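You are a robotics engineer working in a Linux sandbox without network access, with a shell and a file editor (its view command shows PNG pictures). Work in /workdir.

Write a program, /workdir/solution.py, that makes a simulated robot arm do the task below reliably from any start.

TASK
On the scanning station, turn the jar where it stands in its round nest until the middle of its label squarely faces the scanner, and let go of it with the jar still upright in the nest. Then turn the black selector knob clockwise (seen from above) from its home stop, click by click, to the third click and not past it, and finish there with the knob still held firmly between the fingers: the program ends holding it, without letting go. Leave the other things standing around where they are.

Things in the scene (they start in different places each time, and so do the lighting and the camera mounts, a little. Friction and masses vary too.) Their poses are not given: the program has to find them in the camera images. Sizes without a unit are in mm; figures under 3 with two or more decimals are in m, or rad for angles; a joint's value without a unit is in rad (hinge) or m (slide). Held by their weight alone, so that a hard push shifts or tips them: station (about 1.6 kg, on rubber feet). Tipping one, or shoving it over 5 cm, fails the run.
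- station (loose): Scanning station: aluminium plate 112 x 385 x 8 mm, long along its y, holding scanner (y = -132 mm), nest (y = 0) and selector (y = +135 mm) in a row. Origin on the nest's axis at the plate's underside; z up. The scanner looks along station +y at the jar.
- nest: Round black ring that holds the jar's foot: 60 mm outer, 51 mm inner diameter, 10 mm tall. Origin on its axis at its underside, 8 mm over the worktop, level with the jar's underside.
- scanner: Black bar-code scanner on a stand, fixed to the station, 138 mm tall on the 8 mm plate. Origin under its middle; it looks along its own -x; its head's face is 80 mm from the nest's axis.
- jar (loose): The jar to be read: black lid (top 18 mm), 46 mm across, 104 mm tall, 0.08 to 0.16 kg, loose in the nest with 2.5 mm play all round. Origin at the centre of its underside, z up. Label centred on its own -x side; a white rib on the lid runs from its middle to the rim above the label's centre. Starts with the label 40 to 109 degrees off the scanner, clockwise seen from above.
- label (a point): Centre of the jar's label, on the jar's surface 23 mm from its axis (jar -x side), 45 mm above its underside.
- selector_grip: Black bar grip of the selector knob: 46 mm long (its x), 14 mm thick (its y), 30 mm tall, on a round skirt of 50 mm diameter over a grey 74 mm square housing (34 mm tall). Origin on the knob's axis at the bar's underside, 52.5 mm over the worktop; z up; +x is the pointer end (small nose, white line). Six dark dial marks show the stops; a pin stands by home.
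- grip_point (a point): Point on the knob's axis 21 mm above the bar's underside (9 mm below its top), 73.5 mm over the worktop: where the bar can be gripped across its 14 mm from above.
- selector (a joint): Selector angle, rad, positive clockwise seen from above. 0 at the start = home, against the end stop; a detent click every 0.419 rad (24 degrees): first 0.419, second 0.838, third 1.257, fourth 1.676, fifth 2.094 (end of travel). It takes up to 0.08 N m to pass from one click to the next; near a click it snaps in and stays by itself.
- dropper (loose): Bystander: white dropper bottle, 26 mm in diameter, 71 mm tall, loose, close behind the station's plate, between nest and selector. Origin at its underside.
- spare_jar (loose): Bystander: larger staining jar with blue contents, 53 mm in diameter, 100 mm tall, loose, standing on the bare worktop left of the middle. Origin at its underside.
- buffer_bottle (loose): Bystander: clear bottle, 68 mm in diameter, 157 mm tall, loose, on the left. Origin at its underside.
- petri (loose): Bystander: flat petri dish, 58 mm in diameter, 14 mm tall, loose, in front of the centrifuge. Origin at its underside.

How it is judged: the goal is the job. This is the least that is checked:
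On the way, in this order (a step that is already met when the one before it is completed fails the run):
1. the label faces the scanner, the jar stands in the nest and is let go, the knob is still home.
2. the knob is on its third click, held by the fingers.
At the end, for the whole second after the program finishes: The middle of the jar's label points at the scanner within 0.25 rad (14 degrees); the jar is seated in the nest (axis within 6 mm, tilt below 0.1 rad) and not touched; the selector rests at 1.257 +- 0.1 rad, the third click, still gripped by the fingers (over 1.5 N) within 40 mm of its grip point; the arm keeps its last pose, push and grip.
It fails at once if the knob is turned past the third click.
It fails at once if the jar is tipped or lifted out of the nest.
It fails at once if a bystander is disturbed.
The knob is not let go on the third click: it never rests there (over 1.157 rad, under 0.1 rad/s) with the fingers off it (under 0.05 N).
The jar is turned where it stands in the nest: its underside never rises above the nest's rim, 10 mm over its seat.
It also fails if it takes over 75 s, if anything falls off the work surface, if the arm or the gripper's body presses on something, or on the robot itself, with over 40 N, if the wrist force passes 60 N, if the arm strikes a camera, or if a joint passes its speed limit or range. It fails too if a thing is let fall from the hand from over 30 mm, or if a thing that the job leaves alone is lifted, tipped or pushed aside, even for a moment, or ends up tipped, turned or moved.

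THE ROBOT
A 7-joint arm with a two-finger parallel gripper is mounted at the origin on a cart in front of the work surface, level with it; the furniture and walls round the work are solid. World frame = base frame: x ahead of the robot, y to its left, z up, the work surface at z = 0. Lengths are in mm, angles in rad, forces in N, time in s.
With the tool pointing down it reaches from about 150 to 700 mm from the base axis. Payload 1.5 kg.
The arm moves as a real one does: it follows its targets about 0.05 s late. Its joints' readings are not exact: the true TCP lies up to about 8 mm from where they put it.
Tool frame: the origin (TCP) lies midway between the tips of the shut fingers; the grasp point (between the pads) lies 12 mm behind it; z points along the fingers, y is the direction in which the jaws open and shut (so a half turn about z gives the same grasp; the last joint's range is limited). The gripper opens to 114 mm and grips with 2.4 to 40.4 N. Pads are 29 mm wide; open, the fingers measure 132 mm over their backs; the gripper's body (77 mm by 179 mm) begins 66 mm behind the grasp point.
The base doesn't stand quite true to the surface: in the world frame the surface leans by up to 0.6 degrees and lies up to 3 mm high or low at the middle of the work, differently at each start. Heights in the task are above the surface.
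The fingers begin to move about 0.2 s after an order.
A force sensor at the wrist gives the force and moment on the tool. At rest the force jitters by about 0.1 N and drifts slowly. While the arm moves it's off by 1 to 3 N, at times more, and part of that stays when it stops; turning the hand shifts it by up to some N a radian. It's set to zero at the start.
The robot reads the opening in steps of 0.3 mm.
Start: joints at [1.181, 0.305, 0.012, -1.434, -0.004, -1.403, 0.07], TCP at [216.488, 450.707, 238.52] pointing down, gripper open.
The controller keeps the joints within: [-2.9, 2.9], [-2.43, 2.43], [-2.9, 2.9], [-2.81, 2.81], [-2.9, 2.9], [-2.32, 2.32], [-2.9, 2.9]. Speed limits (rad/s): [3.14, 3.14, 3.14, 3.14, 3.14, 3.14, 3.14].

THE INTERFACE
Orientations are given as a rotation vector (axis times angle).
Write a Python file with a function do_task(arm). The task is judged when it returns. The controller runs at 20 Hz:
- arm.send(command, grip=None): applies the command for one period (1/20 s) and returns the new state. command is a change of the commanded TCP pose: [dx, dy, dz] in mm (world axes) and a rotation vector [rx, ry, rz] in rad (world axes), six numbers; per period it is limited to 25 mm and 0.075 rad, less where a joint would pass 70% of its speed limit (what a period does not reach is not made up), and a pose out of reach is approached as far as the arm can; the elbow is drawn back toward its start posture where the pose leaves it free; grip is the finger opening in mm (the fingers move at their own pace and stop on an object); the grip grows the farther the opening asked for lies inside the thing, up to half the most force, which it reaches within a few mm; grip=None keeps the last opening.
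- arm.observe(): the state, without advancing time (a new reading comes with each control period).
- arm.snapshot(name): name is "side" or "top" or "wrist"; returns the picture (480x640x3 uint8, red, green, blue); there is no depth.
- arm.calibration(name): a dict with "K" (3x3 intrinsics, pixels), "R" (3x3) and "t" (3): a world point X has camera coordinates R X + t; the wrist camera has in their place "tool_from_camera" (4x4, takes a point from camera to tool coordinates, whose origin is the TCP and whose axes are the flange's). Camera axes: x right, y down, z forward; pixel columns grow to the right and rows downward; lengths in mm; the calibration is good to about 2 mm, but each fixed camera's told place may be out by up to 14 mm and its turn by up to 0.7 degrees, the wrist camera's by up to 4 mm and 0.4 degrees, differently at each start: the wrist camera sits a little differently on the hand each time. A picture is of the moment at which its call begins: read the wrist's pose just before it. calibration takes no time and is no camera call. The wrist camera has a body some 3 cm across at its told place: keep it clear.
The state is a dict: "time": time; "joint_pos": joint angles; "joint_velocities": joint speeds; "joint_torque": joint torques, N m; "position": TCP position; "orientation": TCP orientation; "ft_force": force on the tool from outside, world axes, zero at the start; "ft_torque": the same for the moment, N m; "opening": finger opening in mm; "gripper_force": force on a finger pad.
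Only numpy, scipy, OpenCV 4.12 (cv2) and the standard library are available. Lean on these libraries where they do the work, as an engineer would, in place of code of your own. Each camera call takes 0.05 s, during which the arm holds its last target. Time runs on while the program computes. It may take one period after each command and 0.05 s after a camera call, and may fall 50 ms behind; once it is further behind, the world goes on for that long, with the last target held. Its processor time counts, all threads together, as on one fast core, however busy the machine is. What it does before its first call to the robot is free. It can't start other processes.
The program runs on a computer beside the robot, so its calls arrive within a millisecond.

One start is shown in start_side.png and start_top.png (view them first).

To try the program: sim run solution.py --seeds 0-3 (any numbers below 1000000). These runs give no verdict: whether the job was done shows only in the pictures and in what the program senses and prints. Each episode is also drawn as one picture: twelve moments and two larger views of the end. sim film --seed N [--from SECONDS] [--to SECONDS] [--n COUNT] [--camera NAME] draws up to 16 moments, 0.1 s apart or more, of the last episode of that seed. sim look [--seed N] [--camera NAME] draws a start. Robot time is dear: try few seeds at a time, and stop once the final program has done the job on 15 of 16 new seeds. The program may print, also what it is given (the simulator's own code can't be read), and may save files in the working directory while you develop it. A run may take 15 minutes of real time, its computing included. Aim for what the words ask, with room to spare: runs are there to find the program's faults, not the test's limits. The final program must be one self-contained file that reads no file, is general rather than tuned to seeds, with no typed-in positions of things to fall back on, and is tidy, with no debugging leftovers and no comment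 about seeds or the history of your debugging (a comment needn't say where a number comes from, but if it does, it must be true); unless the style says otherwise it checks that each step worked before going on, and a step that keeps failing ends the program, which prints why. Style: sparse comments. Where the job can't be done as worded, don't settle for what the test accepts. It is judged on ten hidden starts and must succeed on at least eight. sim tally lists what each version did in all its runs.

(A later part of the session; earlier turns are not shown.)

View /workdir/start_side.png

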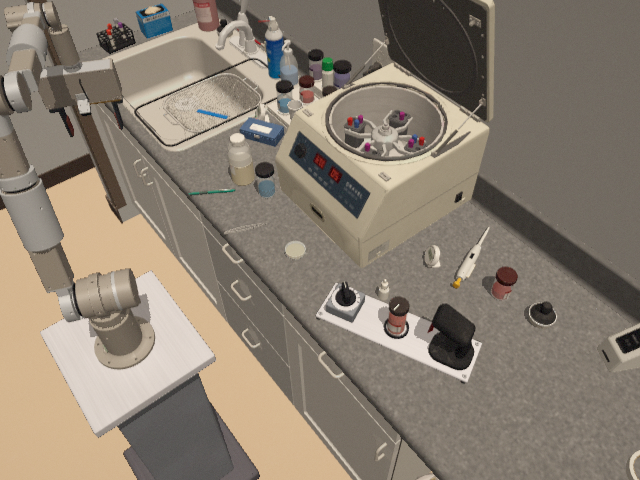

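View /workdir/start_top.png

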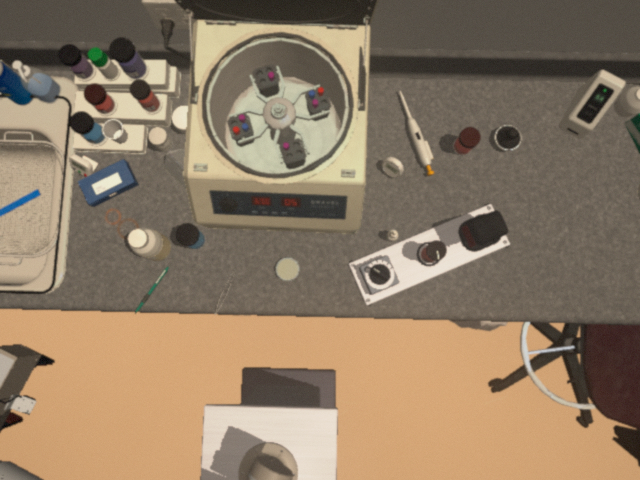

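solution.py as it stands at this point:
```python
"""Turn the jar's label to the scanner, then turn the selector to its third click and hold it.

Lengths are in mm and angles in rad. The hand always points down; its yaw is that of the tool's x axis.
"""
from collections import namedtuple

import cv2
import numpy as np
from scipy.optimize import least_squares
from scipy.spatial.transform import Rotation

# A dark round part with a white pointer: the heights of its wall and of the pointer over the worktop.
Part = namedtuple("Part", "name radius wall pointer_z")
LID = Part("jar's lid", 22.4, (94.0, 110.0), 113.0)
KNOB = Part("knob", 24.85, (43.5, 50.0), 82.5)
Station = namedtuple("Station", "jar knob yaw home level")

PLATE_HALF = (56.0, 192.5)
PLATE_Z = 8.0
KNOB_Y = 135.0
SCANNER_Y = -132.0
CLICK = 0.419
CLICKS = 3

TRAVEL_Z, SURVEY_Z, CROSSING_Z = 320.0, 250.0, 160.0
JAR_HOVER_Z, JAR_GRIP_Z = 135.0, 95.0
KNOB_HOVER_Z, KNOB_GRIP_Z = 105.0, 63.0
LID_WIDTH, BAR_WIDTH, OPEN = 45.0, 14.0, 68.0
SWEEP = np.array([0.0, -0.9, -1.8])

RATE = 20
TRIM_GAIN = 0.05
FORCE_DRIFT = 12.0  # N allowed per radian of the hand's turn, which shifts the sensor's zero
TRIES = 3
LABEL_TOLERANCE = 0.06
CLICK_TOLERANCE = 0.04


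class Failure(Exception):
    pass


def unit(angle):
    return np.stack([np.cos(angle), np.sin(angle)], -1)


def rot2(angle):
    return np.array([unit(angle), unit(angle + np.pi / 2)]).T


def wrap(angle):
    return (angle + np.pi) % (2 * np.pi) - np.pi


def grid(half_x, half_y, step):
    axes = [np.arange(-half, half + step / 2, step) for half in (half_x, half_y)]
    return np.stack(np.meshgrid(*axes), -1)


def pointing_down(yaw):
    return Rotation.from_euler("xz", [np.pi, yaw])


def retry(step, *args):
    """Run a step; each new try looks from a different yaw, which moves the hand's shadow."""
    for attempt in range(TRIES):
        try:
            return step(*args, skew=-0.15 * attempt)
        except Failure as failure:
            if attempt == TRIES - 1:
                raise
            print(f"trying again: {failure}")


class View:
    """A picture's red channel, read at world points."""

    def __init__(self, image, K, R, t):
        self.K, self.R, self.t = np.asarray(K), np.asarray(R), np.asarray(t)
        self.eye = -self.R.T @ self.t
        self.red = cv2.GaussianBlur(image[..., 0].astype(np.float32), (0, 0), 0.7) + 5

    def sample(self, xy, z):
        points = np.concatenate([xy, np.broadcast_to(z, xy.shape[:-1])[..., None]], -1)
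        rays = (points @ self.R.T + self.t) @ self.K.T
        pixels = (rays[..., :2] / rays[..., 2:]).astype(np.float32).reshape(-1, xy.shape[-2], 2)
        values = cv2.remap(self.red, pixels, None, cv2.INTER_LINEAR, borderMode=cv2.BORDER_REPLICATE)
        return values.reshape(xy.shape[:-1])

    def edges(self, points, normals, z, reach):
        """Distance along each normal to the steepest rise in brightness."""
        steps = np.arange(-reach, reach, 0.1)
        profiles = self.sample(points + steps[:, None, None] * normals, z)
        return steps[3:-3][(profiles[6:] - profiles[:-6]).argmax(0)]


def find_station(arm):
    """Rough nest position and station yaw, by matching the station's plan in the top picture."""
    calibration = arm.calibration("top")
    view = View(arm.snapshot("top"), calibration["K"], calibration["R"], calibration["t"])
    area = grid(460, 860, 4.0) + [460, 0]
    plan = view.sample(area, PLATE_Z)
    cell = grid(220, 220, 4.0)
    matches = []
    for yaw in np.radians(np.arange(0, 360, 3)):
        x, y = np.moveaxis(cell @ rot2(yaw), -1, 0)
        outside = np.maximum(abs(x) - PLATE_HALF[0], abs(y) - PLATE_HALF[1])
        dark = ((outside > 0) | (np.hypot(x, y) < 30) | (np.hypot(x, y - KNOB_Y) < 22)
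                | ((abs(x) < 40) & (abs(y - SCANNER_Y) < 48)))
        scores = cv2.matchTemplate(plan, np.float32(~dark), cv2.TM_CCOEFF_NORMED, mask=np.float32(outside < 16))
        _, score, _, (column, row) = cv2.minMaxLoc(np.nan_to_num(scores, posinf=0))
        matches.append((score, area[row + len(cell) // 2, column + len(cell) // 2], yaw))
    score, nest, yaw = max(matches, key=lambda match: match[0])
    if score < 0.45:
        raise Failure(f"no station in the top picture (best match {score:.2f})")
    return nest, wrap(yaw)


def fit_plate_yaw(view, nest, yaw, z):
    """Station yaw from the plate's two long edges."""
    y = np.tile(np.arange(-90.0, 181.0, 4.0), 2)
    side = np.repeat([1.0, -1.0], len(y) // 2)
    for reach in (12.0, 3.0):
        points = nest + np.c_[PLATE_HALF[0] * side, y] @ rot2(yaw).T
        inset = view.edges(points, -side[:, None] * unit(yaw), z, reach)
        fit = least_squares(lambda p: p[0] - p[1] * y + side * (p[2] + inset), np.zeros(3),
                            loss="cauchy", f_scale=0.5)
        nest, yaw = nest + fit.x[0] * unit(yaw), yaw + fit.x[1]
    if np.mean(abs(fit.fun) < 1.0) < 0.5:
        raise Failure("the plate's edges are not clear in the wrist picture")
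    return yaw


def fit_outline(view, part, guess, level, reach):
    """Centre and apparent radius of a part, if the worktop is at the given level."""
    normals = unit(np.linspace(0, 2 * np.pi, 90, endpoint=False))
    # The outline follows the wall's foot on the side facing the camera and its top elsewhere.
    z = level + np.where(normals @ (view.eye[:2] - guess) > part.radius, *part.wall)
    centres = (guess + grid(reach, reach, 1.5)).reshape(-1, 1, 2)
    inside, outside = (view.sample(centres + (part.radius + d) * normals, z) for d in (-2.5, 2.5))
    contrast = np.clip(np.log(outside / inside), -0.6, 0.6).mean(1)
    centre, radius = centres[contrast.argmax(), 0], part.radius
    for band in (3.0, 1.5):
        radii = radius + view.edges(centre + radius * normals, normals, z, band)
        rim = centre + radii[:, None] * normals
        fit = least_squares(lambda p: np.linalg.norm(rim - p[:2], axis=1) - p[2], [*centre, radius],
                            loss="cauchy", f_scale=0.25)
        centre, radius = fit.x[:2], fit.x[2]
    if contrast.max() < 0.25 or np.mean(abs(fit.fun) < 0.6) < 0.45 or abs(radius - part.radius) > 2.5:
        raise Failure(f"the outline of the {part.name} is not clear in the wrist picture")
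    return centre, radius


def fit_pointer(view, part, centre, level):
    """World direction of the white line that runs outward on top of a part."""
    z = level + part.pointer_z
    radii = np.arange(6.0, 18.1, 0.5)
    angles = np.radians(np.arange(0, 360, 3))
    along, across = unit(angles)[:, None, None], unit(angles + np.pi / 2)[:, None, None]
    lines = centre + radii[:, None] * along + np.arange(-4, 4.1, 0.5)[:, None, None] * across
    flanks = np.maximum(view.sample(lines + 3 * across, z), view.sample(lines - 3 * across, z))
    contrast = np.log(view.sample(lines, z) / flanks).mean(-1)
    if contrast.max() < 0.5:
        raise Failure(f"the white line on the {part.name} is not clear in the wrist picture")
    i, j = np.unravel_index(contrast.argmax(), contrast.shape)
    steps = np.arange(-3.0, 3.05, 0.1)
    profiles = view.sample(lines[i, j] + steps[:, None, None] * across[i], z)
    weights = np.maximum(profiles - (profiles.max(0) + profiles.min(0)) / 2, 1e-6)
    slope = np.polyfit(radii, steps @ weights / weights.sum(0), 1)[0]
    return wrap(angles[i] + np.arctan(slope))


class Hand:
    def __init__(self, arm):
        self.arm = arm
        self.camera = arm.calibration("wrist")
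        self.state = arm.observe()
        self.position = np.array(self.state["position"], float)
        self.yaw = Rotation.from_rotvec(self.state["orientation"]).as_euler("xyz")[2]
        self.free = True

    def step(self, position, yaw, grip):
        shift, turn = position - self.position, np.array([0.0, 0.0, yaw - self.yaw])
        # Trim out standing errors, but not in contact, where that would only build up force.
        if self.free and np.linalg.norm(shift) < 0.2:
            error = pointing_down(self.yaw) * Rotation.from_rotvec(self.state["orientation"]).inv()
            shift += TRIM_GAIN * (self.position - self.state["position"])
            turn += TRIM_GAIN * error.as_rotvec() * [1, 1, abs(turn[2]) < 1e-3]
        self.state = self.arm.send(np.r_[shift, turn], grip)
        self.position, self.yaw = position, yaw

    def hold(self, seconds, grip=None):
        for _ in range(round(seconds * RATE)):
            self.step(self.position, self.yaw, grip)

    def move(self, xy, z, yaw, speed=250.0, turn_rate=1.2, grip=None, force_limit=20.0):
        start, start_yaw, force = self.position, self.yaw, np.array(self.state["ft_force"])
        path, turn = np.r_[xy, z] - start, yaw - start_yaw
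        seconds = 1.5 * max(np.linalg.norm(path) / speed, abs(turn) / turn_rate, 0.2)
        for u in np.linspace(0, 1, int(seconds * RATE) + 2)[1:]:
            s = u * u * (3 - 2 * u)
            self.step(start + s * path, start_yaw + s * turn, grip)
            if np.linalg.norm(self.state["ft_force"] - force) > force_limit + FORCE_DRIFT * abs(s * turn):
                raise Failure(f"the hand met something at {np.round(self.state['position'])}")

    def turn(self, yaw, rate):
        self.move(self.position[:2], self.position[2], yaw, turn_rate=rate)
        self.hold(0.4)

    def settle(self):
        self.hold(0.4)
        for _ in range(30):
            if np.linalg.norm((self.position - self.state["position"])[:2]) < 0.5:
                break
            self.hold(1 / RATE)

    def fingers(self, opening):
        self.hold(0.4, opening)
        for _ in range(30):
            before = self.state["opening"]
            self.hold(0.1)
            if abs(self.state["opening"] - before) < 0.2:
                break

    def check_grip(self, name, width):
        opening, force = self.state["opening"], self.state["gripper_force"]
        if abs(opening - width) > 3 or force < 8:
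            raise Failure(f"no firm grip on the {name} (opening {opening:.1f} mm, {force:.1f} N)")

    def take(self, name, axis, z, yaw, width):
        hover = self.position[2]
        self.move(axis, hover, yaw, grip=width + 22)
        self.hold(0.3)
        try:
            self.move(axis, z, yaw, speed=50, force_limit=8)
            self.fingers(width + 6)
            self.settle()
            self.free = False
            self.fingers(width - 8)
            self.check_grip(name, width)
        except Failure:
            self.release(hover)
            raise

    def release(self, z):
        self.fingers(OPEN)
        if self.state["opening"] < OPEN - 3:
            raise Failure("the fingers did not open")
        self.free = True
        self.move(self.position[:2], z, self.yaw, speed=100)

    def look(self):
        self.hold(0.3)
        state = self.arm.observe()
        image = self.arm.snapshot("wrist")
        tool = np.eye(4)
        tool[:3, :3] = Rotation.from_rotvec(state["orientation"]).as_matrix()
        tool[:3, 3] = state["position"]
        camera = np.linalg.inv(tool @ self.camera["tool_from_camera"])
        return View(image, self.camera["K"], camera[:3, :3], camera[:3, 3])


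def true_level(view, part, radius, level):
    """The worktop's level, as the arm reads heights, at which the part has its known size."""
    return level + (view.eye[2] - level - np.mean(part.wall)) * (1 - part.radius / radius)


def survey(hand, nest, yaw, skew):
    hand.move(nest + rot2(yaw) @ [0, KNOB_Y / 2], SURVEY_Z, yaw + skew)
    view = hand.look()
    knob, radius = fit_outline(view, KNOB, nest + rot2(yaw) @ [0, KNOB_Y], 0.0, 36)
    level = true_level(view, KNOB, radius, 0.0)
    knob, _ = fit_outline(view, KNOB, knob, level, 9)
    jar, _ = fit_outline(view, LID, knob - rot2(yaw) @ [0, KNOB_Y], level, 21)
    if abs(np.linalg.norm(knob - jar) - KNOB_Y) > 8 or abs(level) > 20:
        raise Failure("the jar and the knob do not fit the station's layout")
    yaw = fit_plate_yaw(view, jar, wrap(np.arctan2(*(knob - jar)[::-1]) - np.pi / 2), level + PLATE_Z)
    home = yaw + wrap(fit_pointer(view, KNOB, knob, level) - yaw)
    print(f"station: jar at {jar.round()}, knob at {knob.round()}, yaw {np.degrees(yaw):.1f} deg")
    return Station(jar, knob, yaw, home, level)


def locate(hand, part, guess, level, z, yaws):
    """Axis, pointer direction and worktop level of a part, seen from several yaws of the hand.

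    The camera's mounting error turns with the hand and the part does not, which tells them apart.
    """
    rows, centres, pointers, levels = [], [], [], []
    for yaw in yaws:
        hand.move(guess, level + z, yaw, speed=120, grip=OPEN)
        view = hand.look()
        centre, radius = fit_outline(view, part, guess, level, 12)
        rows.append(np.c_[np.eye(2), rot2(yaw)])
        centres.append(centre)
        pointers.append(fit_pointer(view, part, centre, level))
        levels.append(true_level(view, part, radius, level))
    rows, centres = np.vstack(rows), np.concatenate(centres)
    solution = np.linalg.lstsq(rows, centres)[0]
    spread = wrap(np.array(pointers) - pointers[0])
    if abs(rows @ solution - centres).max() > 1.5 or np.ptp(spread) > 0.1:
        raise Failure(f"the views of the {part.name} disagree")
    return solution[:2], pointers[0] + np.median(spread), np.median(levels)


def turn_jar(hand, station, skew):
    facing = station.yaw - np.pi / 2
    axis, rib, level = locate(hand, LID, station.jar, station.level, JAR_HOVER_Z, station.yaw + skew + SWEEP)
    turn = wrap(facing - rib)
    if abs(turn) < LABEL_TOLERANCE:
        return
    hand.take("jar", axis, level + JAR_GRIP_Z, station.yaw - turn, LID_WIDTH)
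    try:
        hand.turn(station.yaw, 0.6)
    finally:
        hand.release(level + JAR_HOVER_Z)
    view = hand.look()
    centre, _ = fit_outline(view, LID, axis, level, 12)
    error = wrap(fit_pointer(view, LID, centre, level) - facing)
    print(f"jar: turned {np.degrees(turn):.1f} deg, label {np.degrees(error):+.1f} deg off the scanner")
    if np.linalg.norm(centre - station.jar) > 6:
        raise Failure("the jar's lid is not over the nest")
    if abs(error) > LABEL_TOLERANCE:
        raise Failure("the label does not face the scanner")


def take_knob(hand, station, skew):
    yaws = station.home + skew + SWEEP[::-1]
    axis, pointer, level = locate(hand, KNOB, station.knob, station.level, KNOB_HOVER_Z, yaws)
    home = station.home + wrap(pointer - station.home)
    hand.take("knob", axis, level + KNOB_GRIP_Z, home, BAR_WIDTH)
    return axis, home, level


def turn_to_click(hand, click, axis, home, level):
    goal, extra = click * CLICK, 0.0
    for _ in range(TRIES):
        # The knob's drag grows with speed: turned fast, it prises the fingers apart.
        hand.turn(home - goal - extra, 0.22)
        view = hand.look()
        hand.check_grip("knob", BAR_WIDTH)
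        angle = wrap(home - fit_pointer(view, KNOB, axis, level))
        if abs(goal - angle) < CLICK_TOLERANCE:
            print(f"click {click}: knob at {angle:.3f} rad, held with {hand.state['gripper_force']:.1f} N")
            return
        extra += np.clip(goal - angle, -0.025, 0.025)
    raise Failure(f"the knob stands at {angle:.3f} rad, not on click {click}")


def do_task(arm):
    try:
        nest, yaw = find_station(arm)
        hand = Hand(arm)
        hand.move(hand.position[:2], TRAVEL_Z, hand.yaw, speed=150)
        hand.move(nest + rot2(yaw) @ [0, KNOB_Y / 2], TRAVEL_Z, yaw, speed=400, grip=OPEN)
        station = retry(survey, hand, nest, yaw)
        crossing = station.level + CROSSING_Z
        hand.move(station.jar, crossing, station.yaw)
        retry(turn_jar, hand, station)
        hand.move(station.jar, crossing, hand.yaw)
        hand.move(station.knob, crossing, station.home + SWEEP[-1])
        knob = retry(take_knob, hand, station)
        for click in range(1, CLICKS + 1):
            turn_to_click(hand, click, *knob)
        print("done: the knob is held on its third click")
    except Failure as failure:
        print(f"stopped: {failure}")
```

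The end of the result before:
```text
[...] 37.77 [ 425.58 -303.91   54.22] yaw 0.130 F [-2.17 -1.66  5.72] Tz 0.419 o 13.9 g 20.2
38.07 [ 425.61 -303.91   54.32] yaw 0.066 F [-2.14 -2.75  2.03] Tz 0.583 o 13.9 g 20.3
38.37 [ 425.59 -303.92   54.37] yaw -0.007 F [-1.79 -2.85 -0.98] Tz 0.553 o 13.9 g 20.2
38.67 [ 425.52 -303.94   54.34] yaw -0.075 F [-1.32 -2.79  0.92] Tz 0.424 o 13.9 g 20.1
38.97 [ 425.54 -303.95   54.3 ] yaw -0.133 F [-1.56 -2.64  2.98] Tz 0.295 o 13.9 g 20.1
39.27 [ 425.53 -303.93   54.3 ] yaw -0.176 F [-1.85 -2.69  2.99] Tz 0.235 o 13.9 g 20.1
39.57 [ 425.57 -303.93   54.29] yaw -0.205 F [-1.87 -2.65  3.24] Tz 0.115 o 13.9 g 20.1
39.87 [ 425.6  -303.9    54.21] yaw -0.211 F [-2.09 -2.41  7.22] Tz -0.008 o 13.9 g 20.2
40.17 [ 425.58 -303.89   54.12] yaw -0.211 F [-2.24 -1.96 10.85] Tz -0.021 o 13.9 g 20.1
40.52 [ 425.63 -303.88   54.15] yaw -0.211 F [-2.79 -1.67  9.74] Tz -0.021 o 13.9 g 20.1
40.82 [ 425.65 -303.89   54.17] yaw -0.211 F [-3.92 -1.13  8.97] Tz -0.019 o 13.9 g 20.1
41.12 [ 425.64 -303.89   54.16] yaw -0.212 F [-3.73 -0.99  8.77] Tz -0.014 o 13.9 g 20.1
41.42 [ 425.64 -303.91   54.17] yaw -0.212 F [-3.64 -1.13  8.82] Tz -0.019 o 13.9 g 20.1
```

```bash
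cd /workdir; python3 - <<'E'
s=open('solution.py').read()
def rep(a,b):
    global s
    assert s.count(a)==1,a
    s=s.replace(a,b)
rep('''        self.free = True

    def step''','''        self.unloaded = None  # vertical force read before the fingers shut; None while they are open

    def step''')
rep('''        # Trim out standing errors, but not in contact, where that would only build up force.
        if self.free and np.linalg.norm(shift) < 0.2:
''','''        # While gripping, keep a light downward press; in the open, trim out standing errors.
        if self.unloaded is not None:
            shift[2] += YIELD_GAIN * (self.state["ft_force"][2] - self.unloaded - PRESS)
        elif np.linalg.norm(shift) < 0.2:
''')
rep('''            self.free = False
            self.fingers(width - 8)
            self.check_grip(name, width)
''','''            unloaded = self.state["ft_force"][2]
            self.fingers(width - 8)
            self.check_grip(name, width)
            self.unloaded = unloaded
''')
rep('''        self.fingers(OPEN)
        if self.state["opening"] < OPEN - 3:
            raise Failure("the fingers did not open")
        self.free = True
''','''        self.unloaded = None
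        self.fingers(OPEN)
        if self.state["opening"] < OPEN - 3:
            raise Failure("the fingers did not open")
''')
rep('''TRIM_GAIN = 0.05
''','''TRIM_GAIN = 0.05
PRESS, YIELD_GAIN = 3.0, 0.03  # N, and mm per N per period
''')
rep('''    if abs(turn) < LABEL_TOLERANCE:
        return
    hand.take("jar", axis, level + JAR_GRIP_Z, station.yaw - turn, LID_WIDTH)
    try:
        hand.turn(station.yaw, 0.6)
    finally:
        hand.release(level + JAR_HOVER_Z)
''','''    if abs(turn) > LABEL_TOLERANCE / 2:
        hand.take("jar", axis, level + JAR_GRIP_Z, station.yaw - turn, LID_WIDTH)
        try:
            hand.turn(station.yaw, 0.6)
        finally:
            hand.release(level + JAR_HOVER_Z)
    hand.move(axis, level + JAR_HOVER_Z, station.yaw + skew)
''')
rep("np.linalg.norm(centre - station.jar) > 6","np.linalg.norm(centre - station.jar) > 8")
open('solution.py','w').write(s)
E
mv dev/r_*.pkl dev/old; cat solution.py dev/wrap.py > dev/run.py; sim run dev/run.py --seeds 4-7; python3 dev/ana.py dev/r_*.pkl
cat > dev/margins.py <<'E'
import sys,pickle,re,numpy as np
src=open('solution.py').read()
src=src.replace('    if contrast.max() < 0.25 or','    M("outline "+part.name+" contrast",contrast.max()); M("outline "+part.name+" inliers",np.mean(abs(fit.fun)<0.6)); M("radius err "+part.name,radius-part.radius); M("search use %d"%reach,abs(centre-guess).max())\n    if contrast.max() < 0.25 or')
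src=src.replace('    if contrast.max() < 0.5:','    M("pointer "+part.name,contrast.max()); M("pointer shift "+part.name,np.unravel_index(contrast.argmax(),contrast.shape)[1]*.5-4)\n    if contrast.max() < 0.5:')
src=src.replace('    if np.mean(abs(fit.fun) < 1.0)','    M("plate",np.mean(abs(fit.fun)<1))\n    if np.mean(abs(fit.fun) < 1.0)')
src=src.replace('    if score < 0.45','    M("top",score)\n    if score < 0.45')
src=src.replace('    if abs(rows @','    M("resid "+part.name,abs(rows@solution-centres).max()); M("spread "+part.name,np.ptp(spread)); M("dlevel "+part.name,np.median(levels)-level); M("d",np.linalg.norm(solution[2:]))\n    if abs(rows @')
src=src.replace('    return Station(','    M("level",level); M("home-yaw",np.degrees(home-yaw)); M("dist",np.linalg.norm(knob-jar)); M("jar-nest",np.linalg.norm(jar-nest))\n    return Station(')
src=src.replace('    if np.linalg.norm(centre - station.jar)','    M("jar shift",np.linalg.norm(centre-station.jar))\n    if np.linalg.norm(centre - station.jar)')
A={}
def M(k,v): A.setdefault(k,[]).append(v)
G={'M':M,'print':lambda *a: print(*a) if 'stop' in a[0] or 'again' in a[0] else None}; exec(src,G)
H=G['Hand']
for n in 'move hold turn take release check_grip'.split(): setattr(H,n,lambda *a,**k:None)
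for f in sys.argv[1:]:
    D=pickle.load(open(f,'rb'))
    class Arm:
        i=0
        def calibration(s,n): return D['cal'][n]
        def observe(s): return D['shots'][s.i][1]
        def snapshot(s,n): s.i+=1; return D['shots'][s.i-1][2]
    G['do_task'](Arm())
for k,v in A.items(): print('%-28s %.3f %.3f %.3f'%(k,min(v),np.median(v),max(v)))
E
python3 dev/margins.py dev/r_*.pkl dev/old/*.pkl
```

View /workdir/m.png

```text
seed 4: ran (44.5 s, 1.3 s of it while the program computed)
  peaks (forces smoothed over 0.04 s; joint_speed as a share of its limit): {'wrist_N': 10.25, 'joint_speed': 0.39}
  printed:
    station: jar at [ 531. -409.], knob at [ 475. -286.], yaw 24.4 deg
    jar: turned 97.0 deg, label +0.7 deg off the scanner
    click 1: knob at 0.413 rad, held with 20.1 N
    click 2: knob at 0.851 rad, held with 20.2 N
    click 3: knob at 1.241 rad, held with 20.2 N
    done: the knob is held on its third click
    /workdir/dev/r_17992151125_9208.pkl
seed 5: ran (44.74 s, 1.29 s of it while the program computed)
  peaks (forces smoothed over 0.04 s; joint_speed as a share of its limit): {'wrist_N': 10.2, 'joint_speed': 0.39}
  printed:
    station: jar at [ 522. -387.], knob at [ 458. -267.], yaw 28.8 deg
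    jar: turned 105.8 deg, label +0.9 deg off the scanner
    click 1: knob at 0.383 rad, held with 20.1 N
    click 2: knob at 0.877 rad, held with 20.1 N
    click 3: knob at 1.254 rad, held with 20.1 N
    done: the knob is held on its third click
    /workdir/dev/r_17992151129_9591.pkl
seed 6: ran (42.93 s, 1.27 s of it while the program computed)
  peaks (forces smoothed over 0.04 s; joint_speed as a share of its limit): {'wrist_N': 9.92, 'joint_speed': 0.38}
  printed:
    station: jar at [ 503. -423.], knob at [ 432. -307.], yaw 31.1 deg
    jar: turned 86.1 deg, label +0.4 deg off the scanner
    click 1: knob at 0.414 rad, held with 20.1 N
    click 2: knob at 0.838 rad, held with 20.2 N
    click 3: knob at 1.261 rad, held with 20.2 N
    done: the knob is held on its third click
    /workdir/dev/r_17992151111_13204.pkl
seed 7: ran (42.08 s, 1.38 s of it while the program computed)
  peaks (forces smoothed over 0.04 s; joint_speed as a share of its limit): {'wrist_N': 10.82, 'joint_speed': 0.39}
  printed:
    station: jar at [ 505. -380.], knob at [ 442. -259.], yaw 27.7 deg
    jar: turned 52.2 deg, label +1.8 deg off the scanner
    click 1: knob at 0.423 rad, held with 20.2 N
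    click 2: knob at 0.857 rad, held with 20.2 N
    click 3: knob at 1.256 rad, held with 20.2 N
    done: the knob is held on its third click
    /workdir/dev/r_17992151095_12446.pkl
seed 4 drawn, picture: /workdir/pics/film_10_4.png
seed 5 drawn, picture: /workdir/pics/film_10_5.png
seed 6 drawn, picture: /workdir/pics/film_10_6.png
seed 7 drawn, picture: /workdir/pics/film_10_7.png
4 run
dev/r_17992151095_12446.pkl free max [0.97 1.7  1.56]
   jar Fxy 1.1 Fz -1.3..8.3 Tz 0.02 range [4.23 2.59 1.49] open 44.2..44.5 endF [ 0.26  0.01 -0.64] endTz 0.003 yaw travel 0.912
   knob Fxy 6.3 Fz -8.0..9.9 Tz 0.58 range [1.36 1.13 0.37] open 13.9..13.9 endF [-2.71  5.44  6.  ] endTz 0.003 yaw travel 1.263
dev/r_17992151111_13204.pkl free max [1.41 1.55 1.71]
   jar Fxy 1.0 Fz -0.1..5.5 Tz 0.03 range [4.55 2.1  0.4 ] open 43.9..44.2 endF [0.06 0.08 1.53] endTz -0.003 yaw travel 1.504
   knob Fxy 7.2 Fz -4.8..9.3 Tz 0.59 range [1.   0.92 0.29] open 13.9..14.3 endF [ 1.04 -0.56  4.89] endTz 0.009 yaw travel 1.271
dev/r_17992151125_9208.pkl free max [1.05 1.6  1.78]
   jar Fxy 1.1 Fz -0.4..5.8 Tz 0.02 range [4.74 1.99 0.45] open 44.2..44.5 endF [-0.52  0.09  2.76] endTz -0.003 yaw travel 1.694
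   knob Fxy 5.8 Fz -8.8..9.6 Tz 0.58 range [2.35 1.72 0.37] open 13.9..13.9 endF [ 3.29  4.2  -2.32] endTz 0.016 yaw travel 1.289
dev/r_17992151129_9591.pkl free max [1.32 1.18 1.6 ]
   jar Fxy 1.3 Fz -0.7..4.8 Tz 0.02 range [4.44 1.88 0.41] open 44.2..44.5 endF [-0.55  0.49  2.77] endTz 0.007 yaw travel 1.850
   knob Fxy 7.9 Fz -3.1..9.5 Tz 0.57 range [0.34 0.24 0.24] open 13.9..14.3 endF [ 4.74 -3.24  1.74] endTz 0.045 yaw travel 1.285
top                          0.638 0.722 0.750
outline knob contrast        0.505 0.547 0.600
outline knob inliers         0.767 0.856 0.911
radius err knob              -0.814 0.071 0.405
search use 36                4.367 12.448 18.189
search use 9                 0.610 2.095 3.618
outline jar's lid contrast   0.502 0.571 0.600
outline jar's lid inliers    0.867 0.956 1.000
radius err jar's lid         -0.091 0.127 0.466
search use 21                1.045 2.195 3.347
plate                        0.926 0.945 1.000
pointer knob                 1.249 1.928 2.347
pointer shift knob           -4.000 -1.000 2.000
level                        -12.496 -7.376 -1.996
home-yaw                     35.377 35.881 36.813
dist                         135.321 136.381 136.963
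jar-nest                     1.770 13.683 20.802
search use 12                0.316 1.508 6.654
pointer jar's lid            1.336 1.680 1.917
pointer shift jar's lid      -1.000 0.000 1.500
resid jar's lid              0.021 0.041 0.076
spread jar's lid             0.002 0.005 0.030
dlevel jar's lid             -0.076 1.607 3.864
d                            0.716 2.217 4.148
jar shift                    0.967 1.513 1.947
resid knob                   0.018 0.040 0.054
spread knob                  0.003 0.007 0.014
dlevel knob                  -0.022 1.695 2.684
```

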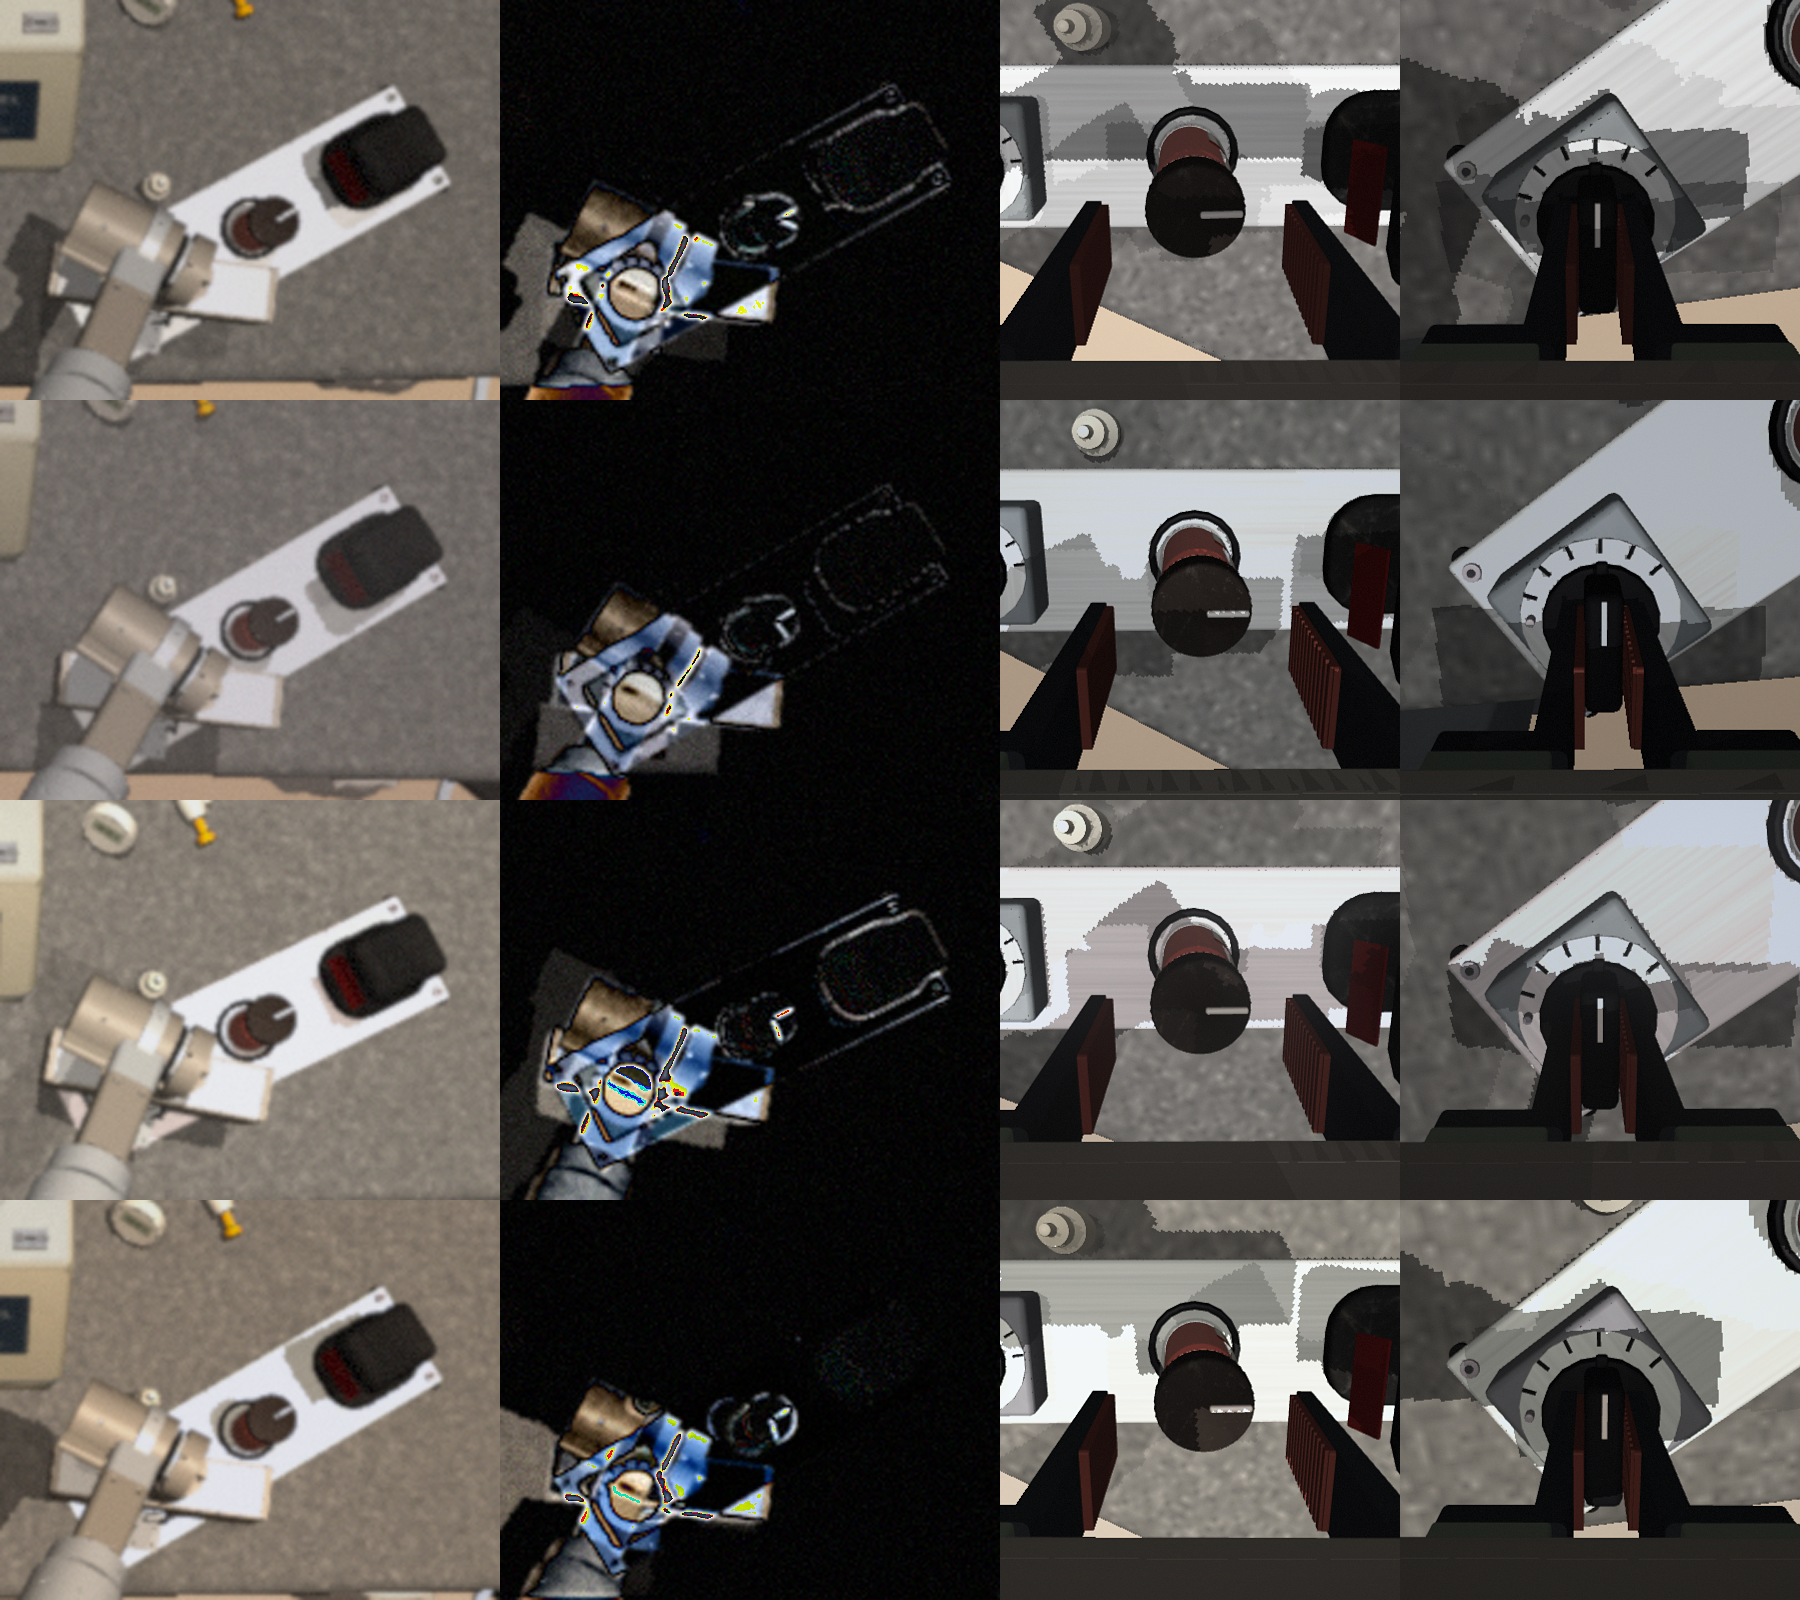

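```bash
cd /workdir; cat > dev/t6.py <<'E'
import sys,pickle,numpy as np,cv2
from scipy.spatial.transform import Rotation as R
rows=[]
for f in sys.argv[1:]:
    D=pickle.load(open(f,'rb')); w=[s for s in D['shots'] if s[0]=='wrist'][7:12]
    print([ (round(R.from_rotvec(s[1]['orientation']).as_euler('xyz')[2],3)) for s in w])
    rows.append(np.hstack([cv2.resize(s[2][215:365,255:375,::-1],None,fx=3,fy=3,interpolation=cv2.INTER_CUBIC) for s in w]))
cv2.imwrite('m.png',np.vstack(rows))
E
python3 dev/t6.py dev/r_17992151129_9591.pkl dev/r_17992151125_9208.pkl dev/old/r_17992149973_8674.pkl
```

View /workdir/m.png

```text
[np.float64(1.129), np.float64(0.705), np.float64(0.291), np.float64(-0.13), np.float64(-0.155)]
[np.float64(1.042), np.float64(0.63), np.float64(0.2), np.float64(-0.218), np.float64(-0.232)]
[np.float64(1.049), np.float64(0.629), np.float64(0.209), np.float64(-0.211), np.float64(-0.212)]
```

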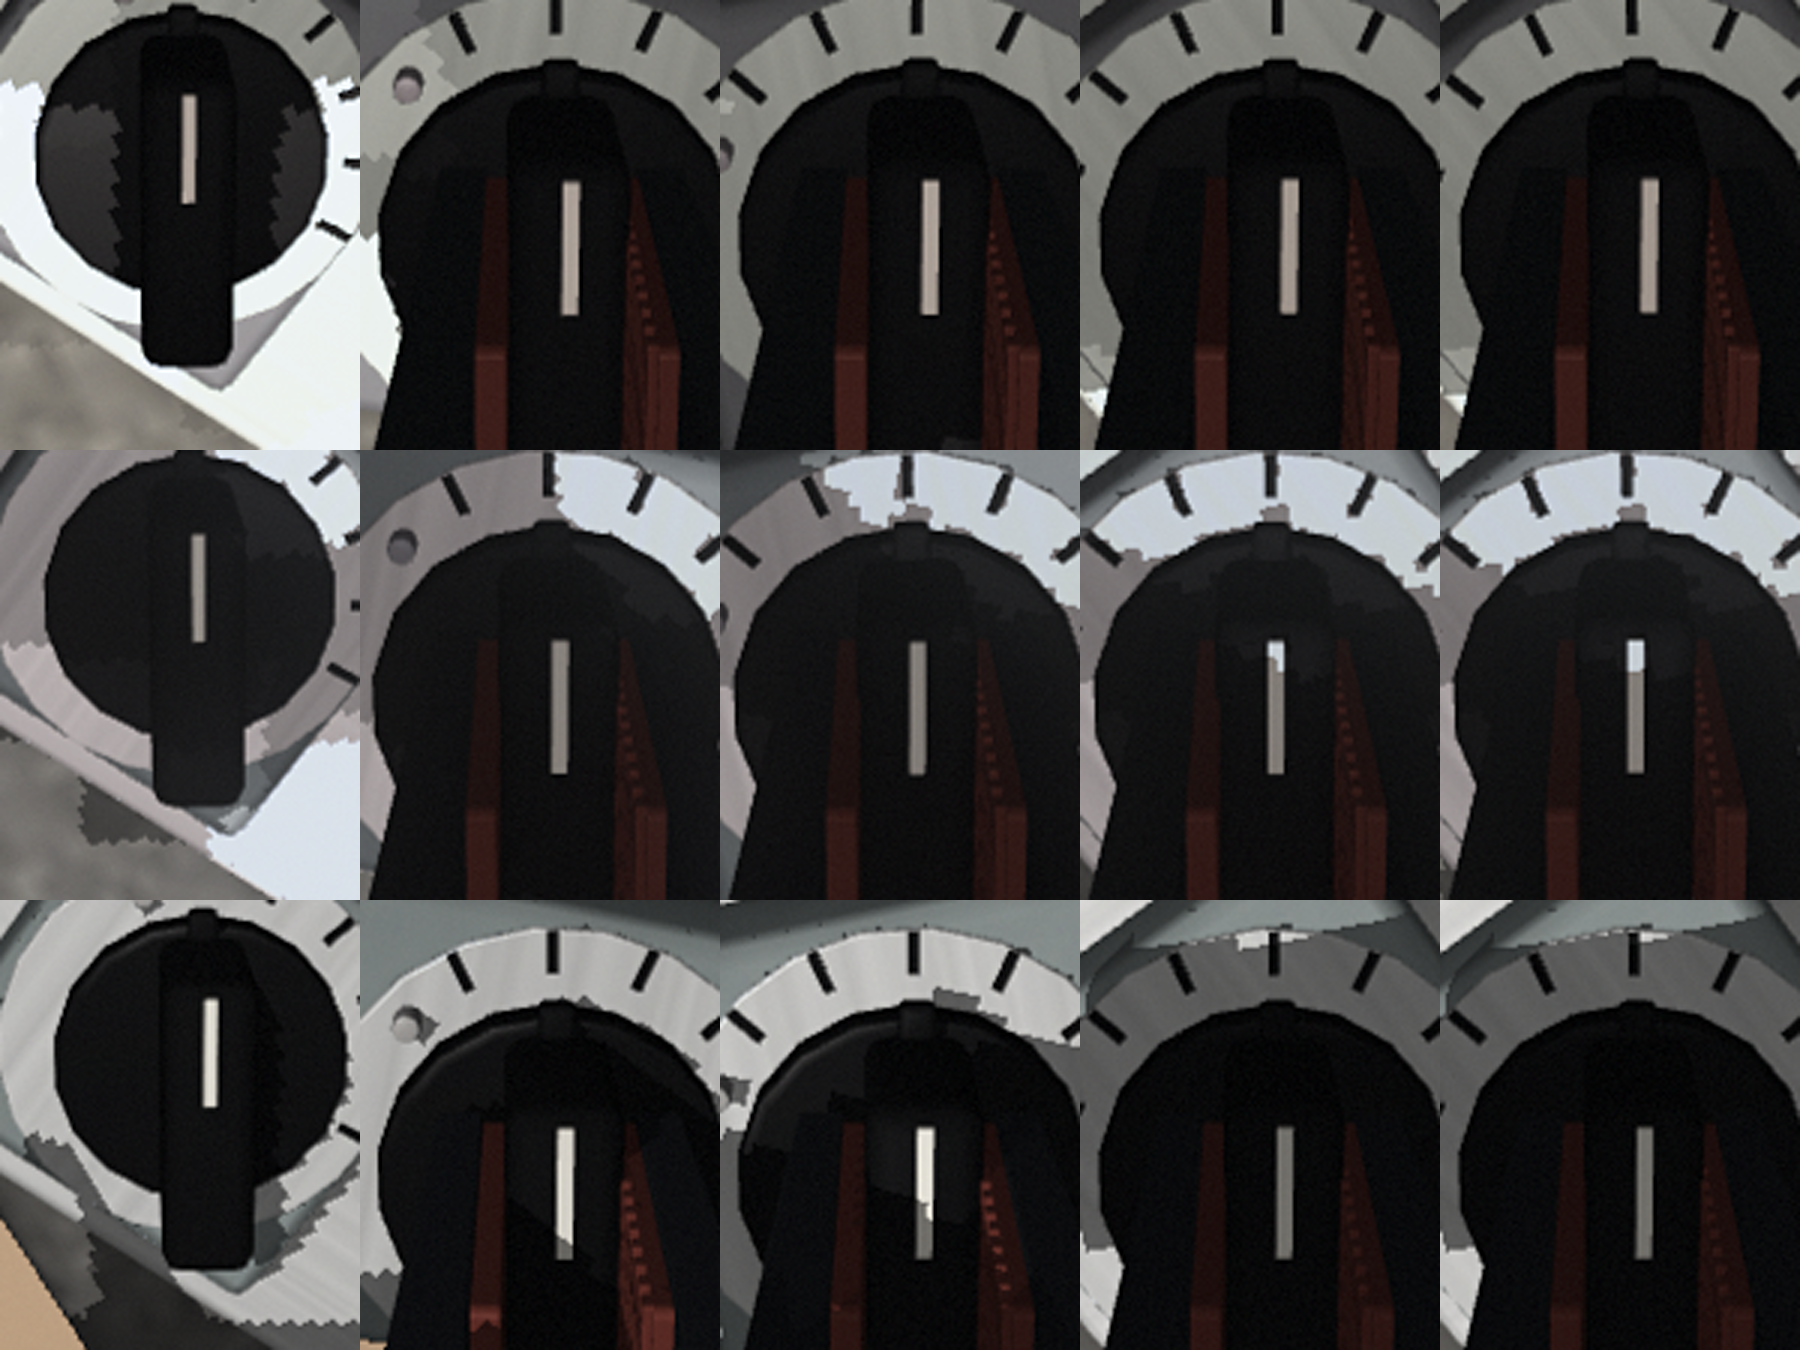

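```bash
cd /workdir; python3 - <<'E'
s=open('solution.py').read()
def rep(a,b):
    global s
    assert s.count(a)==1,a
    s=s.replace(a,b)
rep('''        self.unloaded = None  # vertical force read before the fingers shut; None while they are open
''','''        self.free = True
''')
rep('''        # While gripping, keep a light downward press; in the open, trim out standing errors.
        if self.unloaded is not None:
            shift[2] += YIELD_GAIN * (self.state["ft_force"][2] - self.unloaded - PRESS)
        elif np.linalg.norm(shift) < 0.2:
''','''        # Trim out standing errors, but not in contact, where that would only build up force.
        if self.free and np.linalg.norm(shift) < 0.2:
''')
rep('''            unloaded = self.state["ft_force"][2]
''','''            self.free = False
''')
rep('''            self.unloaded = unloaded
''','')
rep('''        self.unloaded = None
''','')
rep('''did not open")
''','''did not open")
        self.free = True
''')
rep('''PRESS, YIELD_GAIN = 3.0, 0.03  # N, and mm per N per period
''','')
rep('JAR_GRIP_Z = 135.0, 95.0','JAR_GRIP_Z = 135.0, 96.0')
rep('KNOB_GRIP_Z = 105.0, 63.0','KNOB_GRIP_Z = 105.0, 64.5\nJAR_PRESS = 1.0  # keeps the jar on its seat while it turns')
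rep('''    def turn(self, yaw, rate):
        self.move(self.position[:2], self.position[2], yaw, turn_rate=rate)
''','''    def turn(self, yaw, rate, press=0.0):
        self.move(self.position[:2], self.position[2] - press, yaw, turn_rate=rate)
''')
rep('hand.turn(station.yaw, 0.6)','hand.turn(station.yaw, 0.6, JAR_PRESS)')
rep('''    slope = np.polyfit(radii, steps @ weights / weights.sum(0), 1)[0]
''','''    strength = np.log(profiles.max(0) / profiles.min(0))
    on_line = strength > 0.6 * np.median(strength)
    slope = np.polyfit(radii[on_line], (steps @ weights / weights.sum(0))[on_line], 1)[0]
''')
rep('''Station = namedtuple("Station", "jar knob yaw home level")
''','''Station = namedtuple("Station", "jar knob yaw home level")
# offset: where the wrist camera puts the axis, relative to the true one, turning with the hand.
Fix = namedtuple("Fix", "axis offset pointer level")
''')
rep('''    return solution[:2], pointers[0] + np.median(spread), np.median(levels)''','''    return Fix(solution[:2], solution[2:], pointers[0] + np.median(spread), np.median(levels))''')
rep("axis, rib, level = locate(","axis, _, rib, level = locate(")
rep('''    axis, pointer, level = locate(hand, KNOB, station.knob, station.level, KNOB_HOVER_Z, yaws)
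    home = station.home + wrap(pointer - station.home)
    hand.take("knob", axis, level + KNOB_GRIP_Z, home, BAR_WIDTH)
    return axis, home, level
''','''    knob = locate(hand, KNOB, station.knob, station.level, KNOB_HOVER_Z, yaws)
    home = station.home + wrap(knob.pointer - station.home)
    hand.take("knob", knob.axis, knob.level + KNOB_GRIP_Z, home, BAR_WIDTH)
    return knob, home
''')
rep("def turn_to_click(hand, click, axis, home, level):","def turn_to_click(hand, knob, home, click):")
rep('''        angle = wrap(home - fit_pointer(view, KNOB, axis, level))
''','''        angle = wrap(home - fit_pointer(view, KNOB, knob.axis + rot2(hand.yaw) @ knob.offset, knob.level))
''')
rep("knob = retry(take_knob","knob, home = retry(take_knob")
rep("turn_to_click(hand, click, *knob)","turn_to_click(hand, knob, home, click)")
open('solution.py','w').write(s)
m=open('dev/margins.py').read()
m=m.replace("setattr(H,n,lambda *a,**k:None)","setattr(H,n,lambda *a,**k:None)\ndef _t(s,y,*a): s.yaw=y\nH.turn=_t")
m=m.replace("A={}","src=src.replace('        if abs(goal - angle)','        M(\"pointer-hand\",wrap(home-angle-Rotation.from_rotvec(hand.arm.last[\"orientation\"]).as_euler(\"xyz\")[2])); M(\"click err\",angle-goal)\\n        if abs(goal - angle)')\nA={}")
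m=m.replace("s.i+=1;","s.last=s.observe(); s.i+=1;")
open('dev/margins.py','w').write(m)
E
python3 dev/margins.py dev/r_*.pkl dev/old/*.pkl | egrep "pointer|click|spread|stop|again"
mv dev/r_*.pkl dev/old; cat solution.py dev/wrap.py > dev/run.py; sim run dev/run.py --seeds 4,8,9; python3 dev/ana.py dev/r_*.pkl
```

View /workdir/m.png

```text
pointer knob                 1.249 1.995 2.309
pointer shift knob           -1.500 -0.500 2.500
pointer jar's lid            1.336 1.680 1.917
pointer shift jar's lid      -1.000 0.000 1.500
spread jar's lid             0.002 0.005 0.030
spread knob                  0.003 0.007 0.014
pointer-hand                 -0.007 0.004 0.037
click err                    -0.027 0.003 0.020
seed 4: ran (43.25 s, 1.25 s of it while the program computed)
  peaks (forces smoothed over 0.04 s; joint_speed as a share of its limit): {'wrist_N': 12.64, 'joint_speed': 0.39}
  printed:
    station: jar at [ 531. -409.], knob at [ 475. -286.], yaw 24.4 deg
    jar: turned 97.1 deg, label -0.2 deg off the scanner
    click 1: knob at 0.416 rad, held with 20.1 N
    click 2: knob at 0.837 rad, held with 20.1 N
    click 3: knob at 1.257 rad, held with 20.2 N
    done: the knob is held on its third click
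    /workdir/dev/r_17992152756_9208.pkl
seed 8: ran (42.57 s, 1.27 s of it while the program computed)
  peaks (forces smoothed over 0.04 s; joint_speed as a share of its limit): {'wrist_N': 7.21, 'joint_speed': 0.38}
  printed:
    station: jar at [ 487. -372.], knob at [ 398. -268.], yaw 40.2 deg
    jar: turned 83.3 deg, label +1.3 deg off the scanner
    click 1: knob at 0.419 rad, held with 20.2 N
    click 2: knob at 0.836 rad, held with 20.2 N
    click 3: knob at 1.273 rad, held with 20.2 N
    done: the knob is held on its third click
    /workdir/dev/r_17992152797_10526.pkl
seed 9: ran (41.93 s, 1.33 s of it while the program computed)
  peaks (forces smoothed over 0.04 s; joint_speed as a share of its limit): {'wrist_N': 8.47, 'joint_speed': 0.36}
  printed:
    station: jar at [ 528. -429.], knob at [ 439. -325.], yaw 40.3 deg
    jar: turned 45.4 deg, label -0.6 deg off the scanner
    click 1: knob at 0.430 rad, held with 20.1 N
    click 2: knob at 0.846 rad, held with 20.2 N
    click 3: knob at 1.266 rad, held with 20.2 N
    done: the knob is held on its third click
    /workdir/dev/r_17992152799_8957.pkl
seed 4 drawn, picture: /workdir/pics/film_13_4.png
seed 8 drawn, picture: /workdir/pics/film_13_8.png
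seed 9 drawn, picture: /workdir/pics/film_13_9.png
3 run
dev/r_17992152756_9208.pkl free max [1.37 1.05 1.65]
   jar Fxy 1.1 Fz -0.6..3.6 Tz 0.01 range [2.17 1.12 0.25] open 44.2..44.5 endF [0.21 0.14 3.36] endTz -0.006 yaw travel 1.695
   knob Fxy 4.9 Fz -1.3..12.8 Tz 0.61 range [0.31 0.22 0.27] open 13.9..13.9 endF [-3.99  1.91 10.63] endTz 0.011 yaw travel 1.263
dev/r_17992152797_10526.pkl free max [1.43 1.3  1.45]
   jar Fxy 0.9 Fz -0.6..3.8 Tz 0.02 range [3.11 1.6  0.16] open 44.2..44.2 endF [ 0.11 -0.12  3.53] endTz -0.004 yaw travel 1.453
   knob Fxy 3.5 Fz -4.0..6.6 Tz 0.58 range [0.92 1.36 0.28] open 13.9..14.3 endF [-0.56  3.18  5.39] endTz 0.012 yaw travel 1.266
dev/r_17992152799_8957.pkl free max [1.31 2.65 1.67]
   jar Fxy 0.9 Fz -1.1..6.5 Tz 0.03 range [3.79 1.42 0.16] open 44.2..44.2 endF [ 0.47 -0.12  5.11] endTz -0.010 yaw travel 0.786
   knob Fxy 7.7 Fz -4.5..5.7 Tz 0.58 range [0.42 0.17 0.26] open 13.9..13.9 endF [ 4.39 -2.69  3.38] endTz -0.002 yaw travel 1.270
```

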